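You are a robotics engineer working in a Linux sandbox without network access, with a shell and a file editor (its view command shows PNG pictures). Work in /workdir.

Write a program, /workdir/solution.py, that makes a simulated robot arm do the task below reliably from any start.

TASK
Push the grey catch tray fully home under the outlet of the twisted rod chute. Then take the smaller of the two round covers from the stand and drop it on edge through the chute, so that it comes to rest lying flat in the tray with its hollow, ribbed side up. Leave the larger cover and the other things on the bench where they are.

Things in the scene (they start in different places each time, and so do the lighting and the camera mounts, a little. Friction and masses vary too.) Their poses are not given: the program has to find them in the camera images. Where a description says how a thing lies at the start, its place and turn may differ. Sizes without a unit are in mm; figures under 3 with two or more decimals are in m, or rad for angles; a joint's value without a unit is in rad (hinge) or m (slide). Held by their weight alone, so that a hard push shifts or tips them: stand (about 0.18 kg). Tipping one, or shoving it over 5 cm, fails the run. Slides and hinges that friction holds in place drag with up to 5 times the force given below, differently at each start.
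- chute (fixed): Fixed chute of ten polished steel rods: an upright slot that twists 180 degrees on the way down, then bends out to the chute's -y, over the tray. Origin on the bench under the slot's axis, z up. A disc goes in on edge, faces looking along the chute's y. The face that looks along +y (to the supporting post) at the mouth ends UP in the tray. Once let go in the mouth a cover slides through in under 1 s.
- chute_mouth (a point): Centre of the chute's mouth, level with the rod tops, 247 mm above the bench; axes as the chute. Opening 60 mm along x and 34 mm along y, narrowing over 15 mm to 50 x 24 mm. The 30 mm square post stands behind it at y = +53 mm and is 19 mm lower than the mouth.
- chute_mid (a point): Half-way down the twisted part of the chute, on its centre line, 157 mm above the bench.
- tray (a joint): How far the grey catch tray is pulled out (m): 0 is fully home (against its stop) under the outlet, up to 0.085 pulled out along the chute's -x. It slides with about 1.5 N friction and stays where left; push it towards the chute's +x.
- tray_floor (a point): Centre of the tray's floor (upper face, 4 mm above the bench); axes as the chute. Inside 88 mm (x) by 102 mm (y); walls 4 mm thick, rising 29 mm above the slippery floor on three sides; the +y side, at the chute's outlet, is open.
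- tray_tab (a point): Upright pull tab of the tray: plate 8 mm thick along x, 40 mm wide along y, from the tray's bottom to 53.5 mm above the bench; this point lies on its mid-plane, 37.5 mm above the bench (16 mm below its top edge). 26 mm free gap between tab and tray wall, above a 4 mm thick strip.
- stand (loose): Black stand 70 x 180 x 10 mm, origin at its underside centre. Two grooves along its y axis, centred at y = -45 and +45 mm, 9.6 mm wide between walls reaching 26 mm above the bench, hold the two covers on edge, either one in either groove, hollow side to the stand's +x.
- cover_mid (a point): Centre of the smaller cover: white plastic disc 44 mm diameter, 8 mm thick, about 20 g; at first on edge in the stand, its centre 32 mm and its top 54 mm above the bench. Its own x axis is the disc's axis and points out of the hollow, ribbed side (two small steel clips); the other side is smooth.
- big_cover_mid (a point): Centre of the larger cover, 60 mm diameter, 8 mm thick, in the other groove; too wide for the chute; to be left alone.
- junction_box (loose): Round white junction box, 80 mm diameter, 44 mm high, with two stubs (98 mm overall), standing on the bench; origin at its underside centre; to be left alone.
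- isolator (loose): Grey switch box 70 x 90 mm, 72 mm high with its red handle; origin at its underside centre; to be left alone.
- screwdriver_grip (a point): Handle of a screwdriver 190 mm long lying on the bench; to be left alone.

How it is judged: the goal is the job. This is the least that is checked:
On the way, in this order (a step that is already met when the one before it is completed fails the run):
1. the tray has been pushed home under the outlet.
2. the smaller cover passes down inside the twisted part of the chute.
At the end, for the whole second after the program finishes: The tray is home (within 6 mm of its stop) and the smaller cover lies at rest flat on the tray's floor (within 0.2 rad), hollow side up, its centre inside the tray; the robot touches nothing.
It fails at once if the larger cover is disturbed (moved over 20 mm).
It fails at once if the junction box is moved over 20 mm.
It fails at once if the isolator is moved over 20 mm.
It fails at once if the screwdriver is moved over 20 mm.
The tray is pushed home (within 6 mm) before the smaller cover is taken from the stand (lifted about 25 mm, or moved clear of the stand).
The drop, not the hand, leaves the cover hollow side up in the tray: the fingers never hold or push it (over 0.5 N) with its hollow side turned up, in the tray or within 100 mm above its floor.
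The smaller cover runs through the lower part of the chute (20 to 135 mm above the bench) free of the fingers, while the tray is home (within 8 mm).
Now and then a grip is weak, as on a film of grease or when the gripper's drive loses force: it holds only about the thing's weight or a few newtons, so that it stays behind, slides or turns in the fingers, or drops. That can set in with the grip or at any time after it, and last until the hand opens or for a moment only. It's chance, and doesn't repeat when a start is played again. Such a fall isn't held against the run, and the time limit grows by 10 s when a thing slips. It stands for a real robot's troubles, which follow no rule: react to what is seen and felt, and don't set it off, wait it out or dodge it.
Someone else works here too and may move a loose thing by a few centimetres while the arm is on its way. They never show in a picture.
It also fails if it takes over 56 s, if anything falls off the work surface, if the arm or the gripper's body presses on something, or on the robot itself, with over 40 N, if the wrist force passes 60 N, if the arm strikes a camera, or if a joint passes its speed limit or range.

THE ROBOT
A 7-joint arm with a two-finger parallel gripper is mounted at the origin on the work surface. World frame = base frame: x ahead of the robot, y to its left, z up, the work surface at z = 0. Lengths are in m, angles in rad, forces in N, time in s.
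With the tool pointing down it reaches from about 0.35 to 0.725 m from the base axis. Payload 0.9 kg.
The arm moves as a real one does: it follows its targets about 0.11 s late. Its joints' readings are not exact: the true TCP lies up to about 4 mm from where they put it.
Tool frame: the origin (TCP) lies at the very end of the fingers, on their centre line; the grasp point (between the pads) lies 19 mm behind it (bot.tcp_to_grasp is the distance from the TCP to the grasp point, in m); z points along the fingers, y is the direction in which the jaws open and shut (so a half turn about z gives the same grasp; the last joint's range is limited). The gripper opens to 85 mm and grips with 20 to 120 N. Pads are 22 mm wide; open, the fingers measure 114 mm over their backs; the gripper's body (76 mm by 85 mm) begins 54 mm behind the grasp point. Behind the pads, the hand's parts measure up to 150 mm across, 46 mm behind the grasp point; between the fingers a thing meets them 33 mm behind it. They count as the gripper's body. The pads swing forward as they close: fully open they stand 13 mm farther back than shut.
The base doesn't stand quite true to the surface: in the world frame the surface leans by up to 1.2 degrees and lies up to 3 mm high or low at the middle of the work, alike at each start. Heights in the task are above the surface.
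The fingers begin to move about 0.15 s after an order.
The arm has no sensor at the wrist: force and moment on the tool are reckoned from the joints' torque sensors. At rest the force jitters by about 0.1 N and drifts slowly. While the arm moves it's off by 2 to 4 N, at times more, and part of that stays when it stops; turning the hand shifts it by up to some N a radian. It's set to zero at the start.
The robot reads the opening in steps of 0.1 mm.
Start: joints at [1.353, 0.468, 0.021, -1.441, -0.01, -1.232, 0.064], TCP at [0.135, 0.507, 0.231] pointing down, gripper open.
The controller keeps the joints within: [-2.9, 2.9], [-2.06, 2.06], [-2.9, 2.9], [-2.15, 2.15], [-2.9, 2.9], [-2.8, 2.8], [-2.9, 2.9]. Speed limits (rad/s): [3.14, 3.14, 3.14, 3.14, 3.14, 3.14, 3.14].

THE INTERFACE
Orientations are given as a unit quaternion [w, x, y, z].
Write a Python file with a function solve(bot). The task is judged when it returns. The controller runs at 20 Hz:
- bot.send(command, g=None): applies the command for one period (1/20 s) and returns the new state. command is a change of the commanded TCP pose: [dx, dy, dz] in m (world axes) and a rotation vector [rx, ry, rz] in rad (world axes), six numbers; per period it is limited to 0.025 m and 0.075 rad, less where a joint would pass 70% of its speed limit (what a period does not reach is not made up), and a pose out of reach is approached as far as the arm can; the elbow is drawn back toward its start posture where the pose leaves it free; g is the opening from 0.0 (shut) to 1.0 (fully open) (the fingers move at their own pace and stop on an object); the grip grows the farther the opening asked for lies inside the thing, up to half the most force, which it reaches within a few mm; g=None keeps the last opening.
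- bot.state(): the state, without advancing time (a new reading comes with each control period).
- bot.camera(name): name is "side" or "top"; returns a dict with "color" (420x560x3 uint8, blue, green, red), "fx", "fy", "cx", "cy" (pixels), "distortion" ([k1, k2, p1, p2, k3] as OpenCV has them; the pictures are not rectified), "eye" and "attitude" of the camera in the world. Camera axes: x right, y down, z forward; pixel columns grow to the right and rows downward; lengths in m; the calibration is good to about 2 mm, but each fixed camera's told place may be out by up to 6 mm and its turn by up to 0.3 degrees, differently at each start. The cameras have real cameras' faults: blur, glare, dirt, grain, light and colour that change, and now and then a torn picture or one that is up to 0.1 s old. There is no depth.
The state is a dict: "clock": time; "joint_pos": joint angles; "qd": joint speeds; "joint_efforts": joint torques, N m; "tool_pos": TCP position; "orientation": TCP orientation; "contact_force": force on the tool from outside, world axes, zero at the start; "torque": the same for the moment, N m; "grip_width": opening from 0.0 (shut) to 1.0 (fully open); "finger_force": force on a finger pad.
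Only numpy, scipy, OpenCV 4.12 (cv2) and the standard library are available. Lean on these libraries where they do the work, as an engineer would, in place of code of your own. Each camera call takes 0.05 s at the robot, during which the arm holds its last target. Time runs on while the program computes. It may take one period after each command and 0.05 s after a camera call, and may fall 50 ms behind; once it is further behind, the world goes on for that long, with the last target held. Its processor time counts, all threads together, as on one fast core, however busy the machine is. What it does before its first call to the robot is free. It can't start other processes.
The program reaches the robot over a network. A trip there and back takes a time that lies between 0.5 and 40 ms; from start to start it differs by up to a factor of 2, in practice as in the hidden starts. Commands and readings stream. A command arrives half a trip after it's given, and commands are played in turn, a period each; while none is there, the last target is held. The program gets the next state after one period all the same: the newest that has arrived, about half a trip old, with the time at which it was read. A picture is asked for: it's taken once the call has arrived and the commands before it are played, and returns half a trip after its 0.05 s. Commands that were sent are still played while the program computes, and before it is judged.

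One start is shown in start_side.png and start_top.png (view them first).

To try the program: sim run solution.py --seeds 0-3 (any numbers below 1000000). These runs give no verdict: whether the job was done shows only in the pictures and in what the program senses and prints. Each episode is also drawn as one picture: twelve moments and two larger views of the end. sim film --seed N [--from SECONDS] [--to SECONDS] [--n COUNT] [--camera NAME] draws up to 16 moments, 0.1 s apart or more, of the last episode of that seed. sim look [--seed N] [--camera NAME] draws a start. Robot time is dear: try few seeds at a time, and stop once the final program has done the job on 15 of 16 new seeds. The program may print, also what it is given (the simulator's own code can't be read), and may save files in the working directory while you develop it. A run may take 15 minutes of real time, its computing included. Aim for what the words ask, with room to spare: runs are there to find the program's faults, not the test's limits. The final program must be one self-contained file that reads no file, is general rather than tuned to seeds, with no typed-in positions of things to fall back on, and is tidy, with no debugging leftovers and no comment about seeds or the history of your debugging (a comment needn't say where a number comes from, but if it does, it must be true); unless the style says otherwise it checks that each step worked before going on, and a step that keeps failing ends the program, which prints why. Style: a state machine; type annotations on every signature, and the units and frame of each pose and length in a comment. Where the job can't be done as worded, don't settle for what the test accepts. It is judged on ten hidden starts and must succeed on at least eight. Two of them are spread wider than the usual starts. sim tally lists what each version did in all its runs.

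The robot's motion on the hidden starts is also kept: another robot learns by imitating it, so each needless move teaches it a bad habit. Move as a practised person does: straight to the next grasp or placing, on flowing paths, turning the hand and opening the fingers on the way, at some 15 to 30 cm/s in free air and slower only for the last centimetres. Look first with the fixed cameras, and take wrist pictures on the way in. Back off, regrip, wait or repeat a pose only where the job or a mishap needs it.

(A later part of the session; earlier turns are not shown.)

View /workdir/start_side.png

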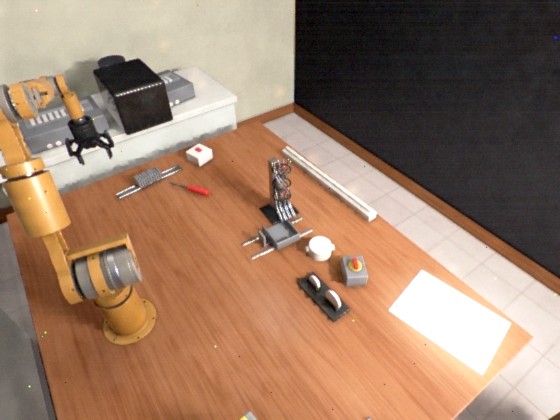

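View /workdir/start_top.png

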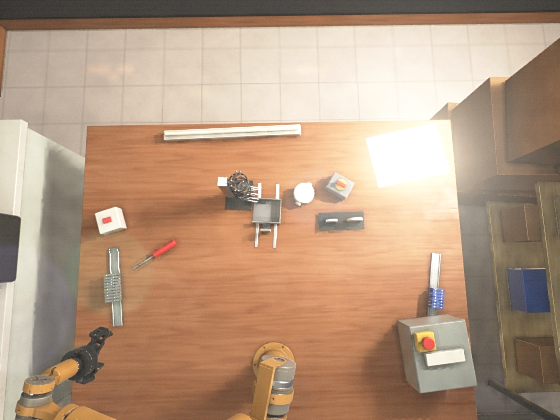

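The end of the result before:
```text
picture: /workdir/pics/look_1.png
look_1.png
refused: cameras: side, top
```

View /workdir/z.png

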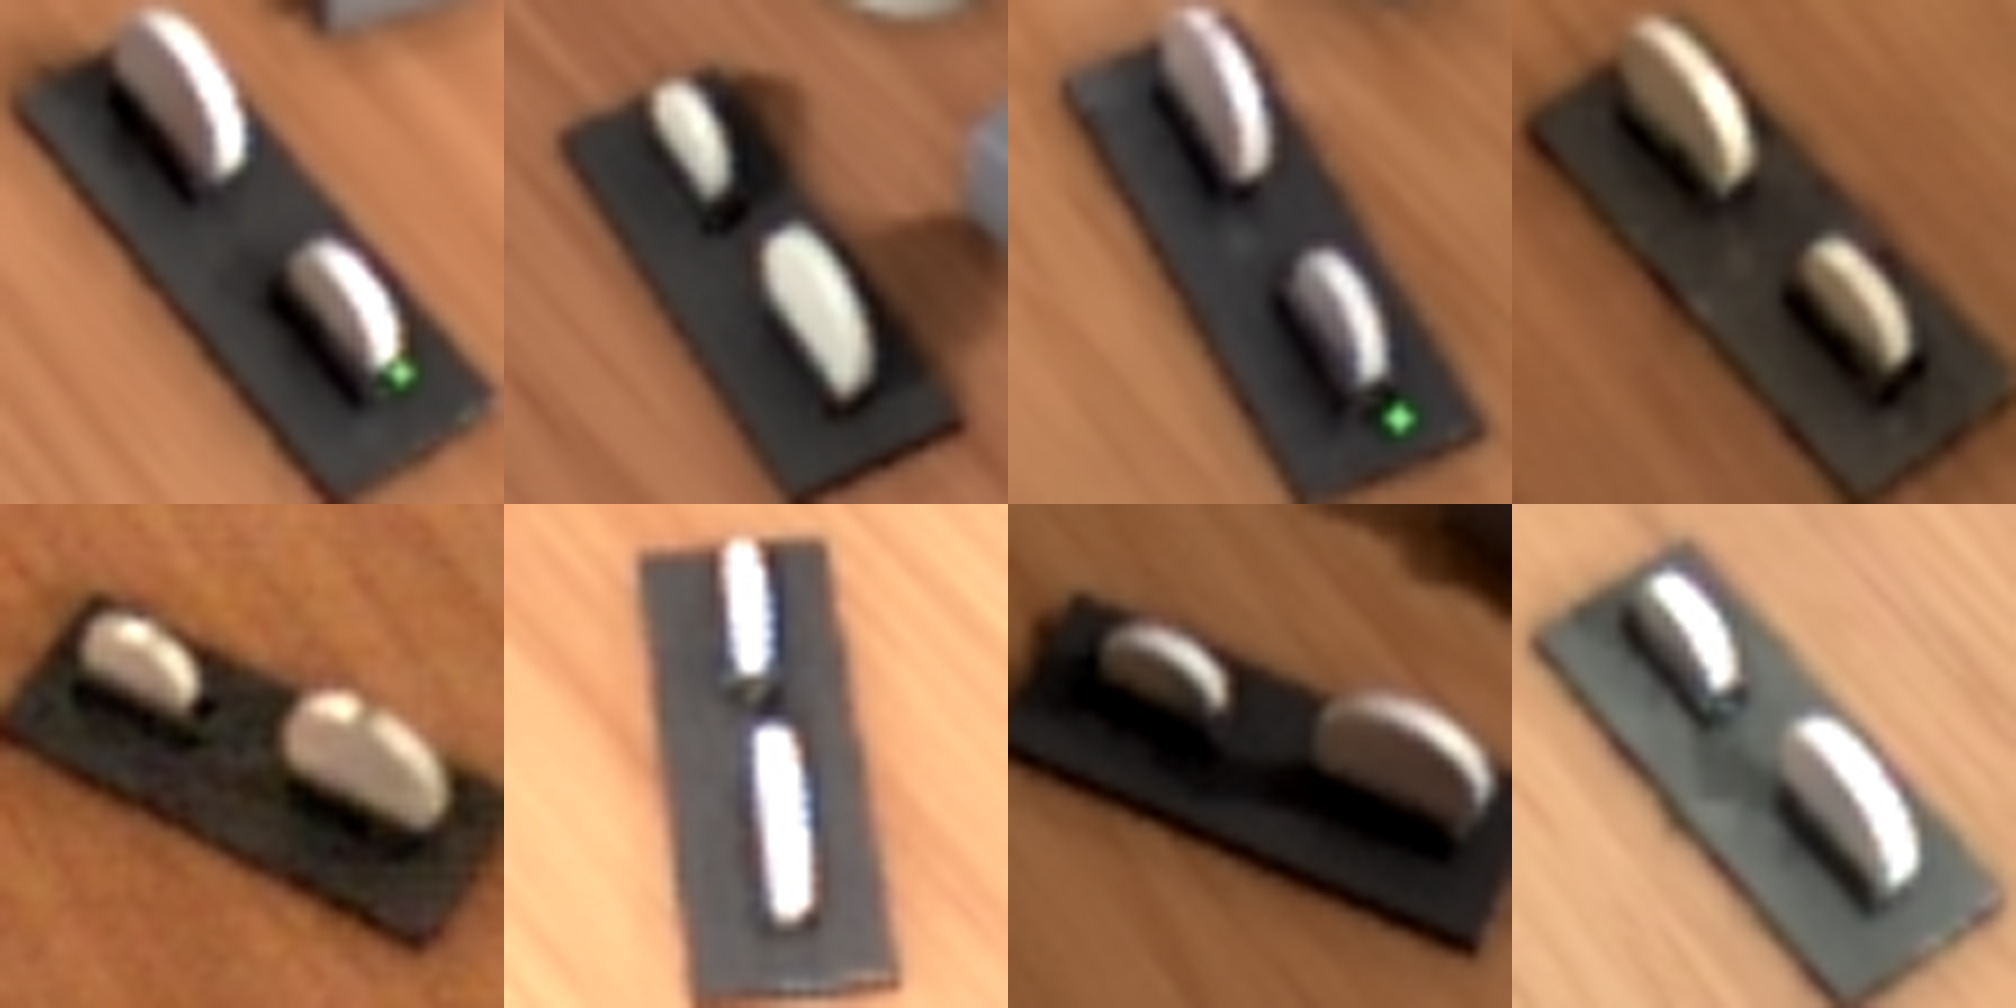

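```bash
cd /workdir; cat > lib.py <<'E'
import pickle,cv2,numpy as np
from scipy.spatial.transform import Rotation as Rot
class Cam:
    def __init__(s,cs):
        c=cs[0]; s.c=c; s.img=np.mean([k['color'] for k in cs],0).astype('f4')
        s.R=Rot.from_quat(np.roll(c['attitude'],-1)).as_matrix(); s.e=np.array(c['eye'])
    def proj(s,P):
        q=(P-s.e)@s.R; x=q[...,0]/q[...,2]; y=q[...,1]/q[...,2]; c=s.c
        k1,k2,p1,p2,k3=c['distortion']; r=x*x+y*y; f=1+r*(k1+r*(k2+r*k3))
        return np.stack([c['fx']*(x*f+2*p1*x*y+p2*(r+2*x*x))+c['cx'],c['fy']*(y*f+p1*(r+2*y*y)+2*p2*x*y)+c['cy']],-1)
    def back(s,uv,z):
        c=s.c;K=np.array([[c['fx'],0,c['cx']],[0,c['fy'],c['cy']],[0,0,1]])
        n=cv2.undistortPoints(np.array(uv,'f8').reshape(-1,1,2),K,np.array(c['distortion'])).reshape(-1,2)
        d=np.c_[n,np.ones(len(n))]@s.R.T
        return s.e+d*((z-s.e[2])/d[:,2])[:,None]
def load(i):
    d=pickle.load(open(f'data/s{i}.pkl','rb')); return Cam(d['top']),Cam(d['side'])
def rect(cam,pose,z,xr,yr,res=0.0005):
    # image up = +x, left = +y
    X,Y=np.meshgrid(np.arange(xr[1],xr[0],-res),np.arange(yr[1],yr[0],-res),indexing='ij')
    c,s=np.cos(pose[2]),np.sin(pose[2])
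    uv=cam.proj(np.stack([pose[0]+c*X-s*Y,pose[1]+s*X+c*Y,X*0+z],-1)).astype('f4')
    return cv2.remap(cam.img,uv[...,0],uv[...,1],cv2.INTER_CUBIC)
E
cat > v3.py <<'E'
from lib import *
# hand-read from T.png: post top, rail ends (far-left, near-left, far-right, near-right)
H={1:[(783,207),(872,187),(913,337),(912,178),(957,325)],3:[(145,636),(239,636),(247,789),(282,632),(291,786)],4:[(831,627),(928,649),(900,802),(969,656),(943,805)],7:[(725,1179),(840,1184),(818,1341),(883,1188),(862,1346)],6:[(77,1195),(186,1188),(180,1346),(230,1188),(225,1346)]}
out=[];o2=[]
for i,h in H.items():
    t,s=load(i); h=(np.array(h)-[(i%3)*672,(i//3)*480]+.5)/2.4-.5+[150,110]
    p=t.back(h[:1],.228)[0]; r=t.back(h[1:],.002)
    d=r[0]-r[1]+r[2]-r[3]; yaw=np.arctan2(d[1],d[0]); c,sn=np.cos(yaw),np.sin(yaw)
    o=p[:2]-.053*np.array([-sn,c]); print(i,o,yaw,np.round(((r[:,:2]-o)@np.array([[c,-sn],[sn,c]]))*1000).tolist())
    for cam,L in((t,out),(s,o2)):
        im=rect(cam,(*o,yaw),.003,(-.22,.1),(-.19,.11)); im=(im/np.percentile(im,99)*255).clip(0,255).astype('u1')
        for k in range(0,640,100): im[k,::4]=(0,255,0)
        for k in range(20,600,100): im[::4,k]=(0,255,0)
        L.append(im)
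cv2.imwrite('z.png',np.vstack([np.hstack(out[:3]),np.hstack(o2[:3])]))
E
python3 v3.py
```

View /workdir/z.png

View /workdir/pics/look_1.png

```text
1 [0.62206215 0.2105965 ] 0.273899415955612 [[62.0, -56.0], [-199.0, -54.0], [58.0, -125.0], [-201.0, -128.0]]
3 [0.6597275  0.17881079] 0.08779123202506608 [[57.0, -57.0], [-202.0, -58.0], [59.0, -130.0], [-201.0, -130.0]]
4 [0.68283886 0.15367011] -0.14919554944863753 [[54.0, -56.0], [-208.0, -56.0], [53.0, -126.0], [-202.0, -126.0]]
7 [0.56898641 0.29455984] -0.07263121025160654 [[57.0, -53.0], [-200.0, -53.0], [57.0, -124.0], [-201.0, -124.0]]
6 [0.56632576 0.23437127] 0.0006938656390522795 [[56.0, -56.0], [-200.0, -57.0], [57.0, -129.0], [-199.0, -128.0]]
```

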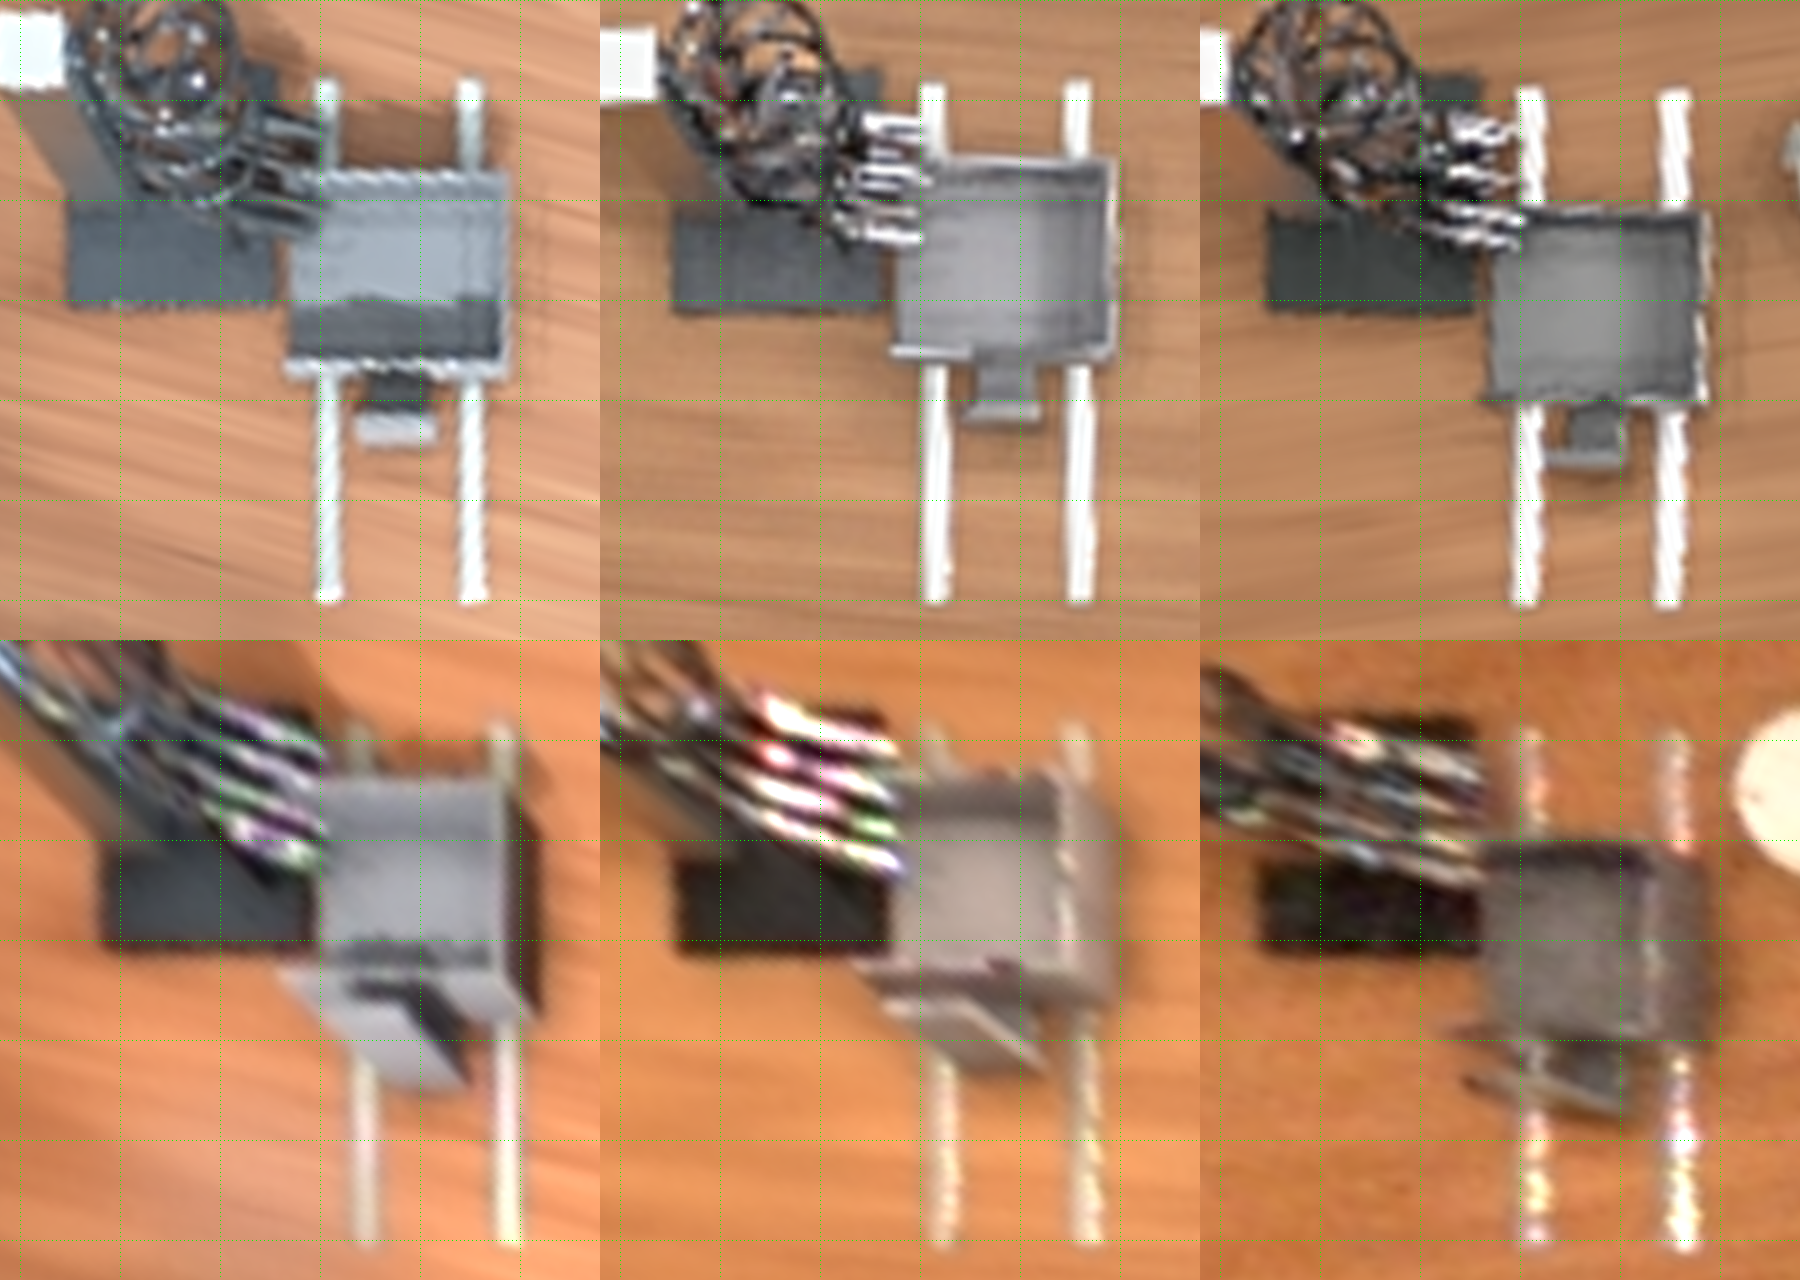

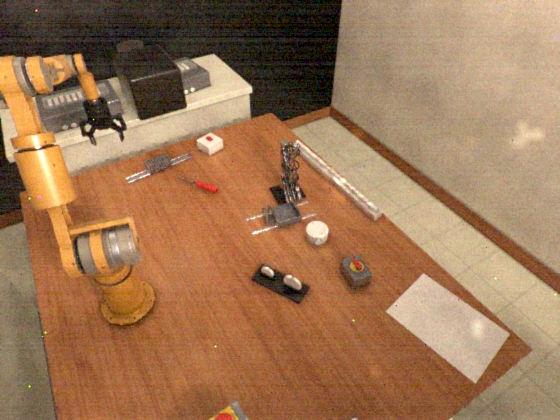

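```bash
cd /workdir; cat > touch.py <<'E'
import pickle,numpy as np
from scipy.spatial.transform import Rotation as Rot
def down(y): return Rot.from_euler('z',y)*Rot.from_euler('x',np.pi)
def solve(bot):
    s=bot.state(); log=[]; pics=[]
    C={'p':np.array(s['tool_pos']),'r':Rot.from_quat(np.roll(s['orientation'],-1))}
    def step(p,r,g=None):
        s=bot.send(np.r_[p-C['p'],(r*C['r'].inv()).as_rotvec()],g); C['p']=np.array(p);C['r']=r
        log.append((np.array(p),r.as_quat(),s)); return s
    def go(p,r,g=None,v=.25):
        p0,r0=C['p'],C['r']; p=np.array(p); w=(r*r0.inv()).as_rotvec()
        n=int(max(np.linalg.norm(p-p0)/v,np.linalg.norm(w)/1.2,.25)*1.5*20)
        for t in np.arange(1,n+1)/n:
            u=t*t*(3-2*t); step(p0+u*(p-p0),Rot.from_rotvec(u*w)*r0,g)
    def wait(n,g=None):
        for _ in range(n): s=step(C['p'],C['r'],g)
        return s
    def snap(): 
        s=wait(6); pics.append((s,[bot.camera('top') for _ in range(2)],[bot.camera('side') for _ in range(2)]))
    snap(); key=abs(int(pics[0][1][0]['eye'][0]*1e6))
    for (x,y,yaw) in[(.33,.25,0.3),(.36,0.0,0),(.32,-.25,-1.5),(.52,-.48,-1.),(.56,-.02,0.)]:
        go([x,y,.12],down(yaw),0.); snap(); go([x,y,.02],down(yaw)); f0=wait(4)['contact_force']
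        for i in range(90):
            s=step(C['p']-[0,0,.0005],C['r'])
            if s['contact_force'][2]-f0[2]>8: break
        s2=wait(4); print(np.round(s['tool_pos'],4),np.round(s2['tool_pos'],4),np.round(C['p'],4),np.round(s2['contact_force']-f0,1),np.round(f0,1))
        go([x,y,.12],down(yaw))
    pickle.dump((log,pics),open(f'data/touch_{key}.pkl','wb'))
E
sim run touch.py --seeds 0; sim run touch.py --seeds 2;  sim run touch.py --seeds 7
```

```text
seed 0: ran (35.75 s)
  peaks (forces smoothed over 0.04 s; joint_speed as a share of its limit): {'wrist_N': 46.05, 'joint_speed': 0.29}
  printed:
    [ 0.3302  0.2503 -0.0035] [ 0.3301  0.2503 -0.0036] [ 0.33    0.25   -0.0055] [-3.8 -1.3 19.2] [ 4.4 -4.1 -0.3]
    [ 3.601e-01  3.000e-04 -3.500e-03] [ 3.602e-01  3.000e-04 -3.500e-03] [ 0.36    0.     -0.0055] [-4.   2.6 25.6] [ 6.2 -6.9  0.1]
    [ 0.3202 -0.2497 -0.0047] [ 0.3202 -0.2497 -0.0048] [ 0.32  -0.25  -0.007] [-1.2  7.6 41.6] [ -1.4 -15.3   0.3]
    [ 0.5202 -0.4797 -0.0019] [ 0.5202 -0.4797 -0.0019] [ 0.52   -0.48   -0.0045] [-4.9  3.5 14. ] [  3.4 -13.9  -2.4]
    [ 0.5602 -0.0198  0.0037] [ 0.5606 -0.0198  0.0037] [ 0.56   -0.02    0.0015] [-3.6  1.3 11.9] [ 5.4 -6.9  0.4]
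seed 0 drawn, picture: /workdir/pics/film_9_0.png
1 run
seed 2: ran (36.07 s)
  peaks (forces smoothed over 0.04 s; joint_speed as a share of its limit): {'wrist_N': 38.01, 'joint_speed': 0.29}
  printed:
    [ 0.3302  0.2502 -0.0036] [ 0.3302  0.2503 -0.0036] [ 0.33    0.25   -0.0055] [-3.6 -1.2 20.2] [-1.6 -1.6  1.8]
    [ 3.601e-01  3.000e-04 -3.500e-03] [ 3.602e-01  3.000e-04 -3.500e-03] [ 0.36    0.     -0.0055] [-3.9  1.  27.1] [-1.6 -2.3 -1. ]
    [ 0.3202 -0.2497 -0.0046] [ 0.3202 -0.2498 -0.0048] [ 0.32   -0.25   -0.0065] [-1.6  8.1 35. ] [-3.6 -0.2 -1.1]
    [ 0.5201 -0.4797 -0.002 ] [ 0.5202 -0.4798 -0.002 ] [ 0.52   -0.48   -0.0055] [-4.5  5.2 15.2] [-3.7 -1.3  2.4]
    [ 5.602e-01 -1.980e-02 -3.000e-04] [ 5.601e-01 -1.980e-02 -3.000e-04] [ 0.56   -0.02   -0.0025] [-6.5  0.5 13.9] [-0.9 -0.9 -0.7]
seed 2 drawn, picture: /workdir/pics/film_10_2.png
1 run
seed 7: ran (36.14 s)
  peaks (forces smoothed over 0.04 s; joint_speed as a share of its limit): {'wrist_N': 45.32, 'joint_speed': 0.29}
  printed:
    [ 0.3301  0.2504 -0.0036] [ 0.3302  0.2503 -0.0036] [ 0.33    0.25   -0.0055] [-3.9 -0.6 22.2] [-0.3 -2.3 -0.6]
    [ 3.601e-01  3.000e-04 -3.500e-03] [ 3.602e-01  3.000e-04 -3.500e-03] [ 0.36    0.     -0.0055] [-2.1  2.1 26.2] [-0.8 -3.1 -0.1]
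    [ 0.3201 -0.2497 -0.0047] [ 0.3202 -0.2497 -0.0048] [ 0.32  -0.25  -0.007] [-2.3  8.  40.4] [-4.5 -3.9  0. ]
    [ 0.5201 -0.4797 -0.0019] [ 0.5202 -0.4797 -0.0019] [ 0.52   -0.48   -0.0045] [-2.8  4.2 13.7] [-4.6 -4.1 -1.3]
    [ 5.602e-01 -1.970e-02 -3.000e-04] [ 5.601e-01 -1.970e-02 -3.000e-04] [ 0.56   -0.02   -0.0025] [-4.2  1.3 13. ] [-0.7 -3.7  1. ]
seed 7 drawn, picture: /workdir/pics/film_11_7.png
1 run
```

```bash
cd /workdir; cat > v4.py <<'E'
from lib import *
import glob
rows=[]
for f in sorted(glob.glob('data/touch_*'))[:2]:
    log,pics=pickle.load(open(f,'rb'))
    for k in(1,2):
        row=[]
        for p in pics:
            c=Cam(p[k]); uv=c.proj(p[0]['tool_pos']); u,v=uv.round().astype(int)
            im=cv2.getRectSubPix(c.img,(66,80),(float(uv[0]),float(uv[1])-18)); im=cv2.resize(im,None,fx=5,fy=5,interpolation=cv2.INTER_CUBIC).clip(0,255).astype('u1')
            cv2.circle(im,(165,290),3,(0,255,0),-1); row.append(im)
        rows.append(np.hstack(row))
cv2.imwrite('z.png',np.vstack(rows))
np.set_printoptions(suppress=True,precision=4,linewidth=200)
for p,q,s in log[45:175:2]: print(round(s['clock'],2),p,(s['tool_pos']-p)*1000,s['contact_force'].round(1),round(s['grip_width'],3),s['finger_force'])
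for p in pics: print(p[0]['joint_pos'])
E
python3 v4.py
```

View /workdir/z.png

View /workdir/pics/film_11_7.png

```text
2.59 [0.33 0.25 0.12] [-1.9723  3.4017  2.8025] [-1.5 -1.2 -1.3] 0.0 0.0
2.69 [0.33 0.25 0.12] [ 0.3842 -0.0124  1.355 ] [-1.2 -2.  -0.2] 0.0 0.0
2.79 [0.33 0.25 0.12] [ 0.7078 -0.7501  0.9253] [-0.6 -1.9  0.2] 0.0 0.0
2.89 [0.33 0.25 0.12] [0.085  0.0217 0.3121] [-1.1 -1.7 -0.4] 0.0 0.0
3.29 [0.33   0.25   0.1126] [0.0226 0.1338 7.0018] [-0.7 -2.1 -0.1] 0.0 0.0
3.39 [0.33   0.25   0.0941] [ 1.3437  0.8238 22.2997] [ 0.3 -2.2  1.2] 0.0 0.0
3.49 [0.33 0.25 0.07] [ 1.9834  1.059  31.5826] [-0.7 -3.   1.5] 0.0 0.0
3.59 [0.33   0.25   0.0459] [ 1.7058  0.9814 32.7923] [ 0.3 -2.9  2.2] 0.0 0.0
3.69 [0.33   0.25   0.0274] [ 1.28    0.6927 26.9334] [-0.7 -2.5  0.6] 0.0 0.0
3.79 [0.33 0.25 0.02] [ 0.7362  0.2355 14.037 ] [-1.7 -2.1  0.8] 0.0 0.0
3.89 [0.33 0.25 0.02] [ 0.1386 -0.2487  3.2017] [-1.7 -1.6  0.7] 0.0 0.0
3.99 [0.33 0.25 0.02] [0.5002 0.0328 1.5214] [-1.6 -1.6  1.8] 0.0 0.0
4.09 [0.33  0.25  0.019] [0.7    0.2924 2.5204] [-1.3 -1.8  2.1] 0.0 0.0
4.19 [0.33  0.25  0.018] [0.8474 0.8395 2.9377] [-1.6 -1.8  2.2] 0.0 0.0
4.29 [0.33  0.25  0.017] [0.5507 0.7011 2.5276] [-1.2 -1.6  2.1] 0.0 0.0
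4.39 [0.33  0.25  0.016] [0.3123 0.4801 2.1648] [-0.4 -1.7  2.5] 0.0 0.0
4.49 [0.33  0.25  0.015] [0.2973 0.3527 1.98  ] [-0.  -1.   2.5] 0.0 0.0
4.59 [0.33  0.25  0.014] [0.2108 0.299  1.8767] [-0.3 -1.   3. ] 0.0 0.0
4.69 [0.33  0.25  0.013] [0.1631 0.3356 1.854 ] [-0.1 -1.3  3.1] 0.0 0.0
4.79 [0.33  0.25  0.012] [0.1453 0.2615 1.818 ] [ 0.3 -1.2  2.8] 0.0 0.0
4.89 [0.33  0.25  0.011] [0.1631 0.2776 1.8093] [ 0.5 -1.4  2.7] 0.0 0.0
4.99 [0.33 0.25 0.01] [0.1566 0.2566 1.8152] [ 0.3 -1.1  2.7] 0.0 0.0
5.09 [0.33  0.25  0.009] [0.169  0.2492 1.8043] [ 0.5 -1.2  2.4] 0.0 0.0
5.19 [0.33  0.25  0.008] [0.102  0.2767 1.7823] [ 0.5 -1.3  2.6] 0.0 0.0
5.29 [0.33  0.25  0.007] [0.1296 0.2548 1.8154] [ 0.1 -1.2  2.5] 0.0 0.0
5.39 [0.33  0.25  0.006] [0.1434 0.2865 1.8201] [-0.3 -1.3  2.6] 0.0 0.0
5.49 [0.33  0.25  0.005] [0.0945 0.2749 1.7749] [-0.4 -1.1  2.8] 0.0 0.0
5.59 [0.33  0.25  0.004] [0.1393 0.2637 1.8135] [-0.7 -1.1  2.6] 0.0 0.0
5.69 [0.33  0.25  0.003] [0.1006 0.287  1.7691] [-0.5 -1.1  2.8] 0.0 0.0
5.79 [0.33  0.25  0.002] [0.1581 0.2517 1.8108] [-0.6 -1.3  3. ] 0.0 0.0
5.89 [0.33  0.25  0.001] [0.1146 0.2938 1.8043] [-0.8 -1.4  3.3] 0.0 0.0
5.99 [ 0.33  0.25 -0.  ] [0.152  0.3173 1.7996] [-1.  -1.2  3.2] 0.0 0.0
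6.09 [ 0.33   0.25  -0.001] [0.1435 0.2958 1.8036] [-0.8 -0.8  2.9] 0.0 0.0
6.19 [ 0.33   0.25  -0.002] [0.1259 0.2424 1.8156] [-0.8 -1.   3. ] 0.0 0.0
6.29 [ 0.33   0.25  -0.003] [0.14   0.3041 1.8061] [-0.3 -1.4  2.8] 0.0 0.0
6.39 [ 0.33   0.25  -0.004] [0.1642 0.2643 1.8123] [-0.2 -1.5  2.4] 0.0 0.0
6.49 [ 0.33   0.25  -0.005] [0.1339 0.2468 1.7951] [-0.7 -1.7  2.3] 0.0 0.0
6.59 [ 0.33    0.25   -0.0055] [0.1095 0.2499 1.8889] [-3.8 -1.8 19. ] 0.0 8.332336018793285
6.69 [ 0.33    0.25   -0.0055] [0.1561 0.3226 1.8898] [-5.1 -2.7 21.8] 0.0 9.76916007231921
6.79 [ 0.33    0.25   -0.0039] [0.1507 0.2687 0.2961] [-5.2 -2.8 22. ] 0.0 9.92738796863705
6.89 [0.33   0.25   0.0076] [  0.1561   0.2918 -11.0707] [-1.5 -2.3 10.2] 0.0 4.107503774575889
6.99 [0.33  0.25  0.027] [ -3.0259  -0.8903 -25.2677] [-1.6 -1.7  0.8] 0.0 0.0
7.09 [0.33  0.25  0.051] [ -3.6667  -2.0632 -32.443 ] [-2.  -2.8 -0.1] 0.0 0.0
7.19 [0.33   0.25   0.0758] [ -2.8825  -1.5872 -34.1319] [-2.7 -1.2  1. ] 0.0 0.0
7.29 [0.33  0.25  0.098] [ -2.4272  -1.0601 -31.4835] [-3.  -1.9  0.3] 0.0 0.0
7.39 [0.33   0.25   0.1139] [ -2.0409  -0.637  -24.3798] [-1.5 -0.1 -0.4] 0.0 0.0
7.49 [0.33 0.25 0.12] [ -1.6706  -0.2508 -12.8034] [-2.5 -0.6  0.1] 0.0 0.0
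7.59 [0.3304 0.2468 0.12  ] [-1.6352  3.0593 -3.6688] [-2.3 -1.4  0.5] 0.0 0.0
7.69 [0.3315 0.2379 0.12  ] [-2.1854 11.131  -1.322 ] [-3.  -1.4 -1. ] 0.0 0.0
7.79 [0.3331 0.224  0.12  ] [-2.5912 18.1872 -0.2445] [-2.5 -0.1 -1.2] 0.0 0.0
7.89 [0.3353 0.2061 0.12  ] [-2.8647 22.0865  0.039 ] [-1.7 -1.3 -0.7] 0.0 0.0
7.99 [0.3378 0.1852 0.12  ] [-2.7343 24.9138  0.3733] [-1.5 -2.1  0.3] 0.0 0.0
8.09 [0.3406 0.162  0.12  ] [-3.0041 27.5891  0.542 ] [-1.7 -0.7  1.1] 0.0 0.0
8.19 [0.3435 0.1375 0.12  ] [-3.2337 29.426   0.6121] [-1.8 -1.2 -0.2] 0.0 0.0
8.29 [0.3465 0.1125 0.12  ] [-3.381  30.1416  0.629 ] [-2.1 -1.1 -0.4] 0.0 0.0
8.39 [0.3494 0.088  0.12  ] [-3.403  29.749   0.6886] [-1.5 -1.6  0.1] 0.0 0.0
8.49 [0.3522 0.0648 0.12  ] [-3.3338 28.2817  0.6756] [-0.4 -2.7 -0.4] 0.0 0.0
8.59 [0.3547 0.0439 0.12  ] [-3.0898 25.7404  0.7169] [-1.7 -2.5 -1.4] 0.0 0.0
8.69 [0.3569 0.026  0.12  ] [-2.654  22.0792  1.0665] [-2.  -2.5 -0.3] 0.0 0.0
8.79 [0.3585 0.0121 0.12  ] [-2.7297 17.1737  1.5393] [-0.8 -3.6 -0.9] 0.0 0.0
8.89 [0.3596 0.0032 0.12  ] [-3.096  11.1039  1.3787] [-0.7 -2.2 -0.3] 0.0 0.0
8.99 [0.36 0.   0.12] [-1.9105  4.3017  1.2971] [-0.6 -1.8 -0.1] 0.0 0.0
9.09 [0.36 0.   0.12] [-0.7202  0.1807  1.0811] [-1.2 -1.7 -0.3] 0.0 0.0
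9.19 [0.36 0.   0.12] [-0.3064 -0.0169  0.8413] [-1.4 -1.7 -0.4] 0.0 0.0
9.29 [0.36 0.   0.12] [-0.1541  0.0459  0.7227] [-1.4 -1.8 -0.6] 0.0 0.0
[ 1.3534  0.4691  0.0206 -1.4413 -0.0097 -1.232   0.0644]
[ 0.9198  0.4528 -0.2695 -1.8937  0.1613 -0.8151  0.2693]
[ 0.3773  0.3838 -0.3733 -2.0298  0.1992 -0.7603 -0.1154]
[-0.1541  0.5684 -0.6219 -1.8371  0.4211 -0.8693  0.5222]
[-0.7225  0.9895  0.0545 -0.7929 -0.0471 -1.3588  0.3168]
[-0.095   0.623   0.1783 -1.5207 -0.1243 -1.0048  0.1165]
```

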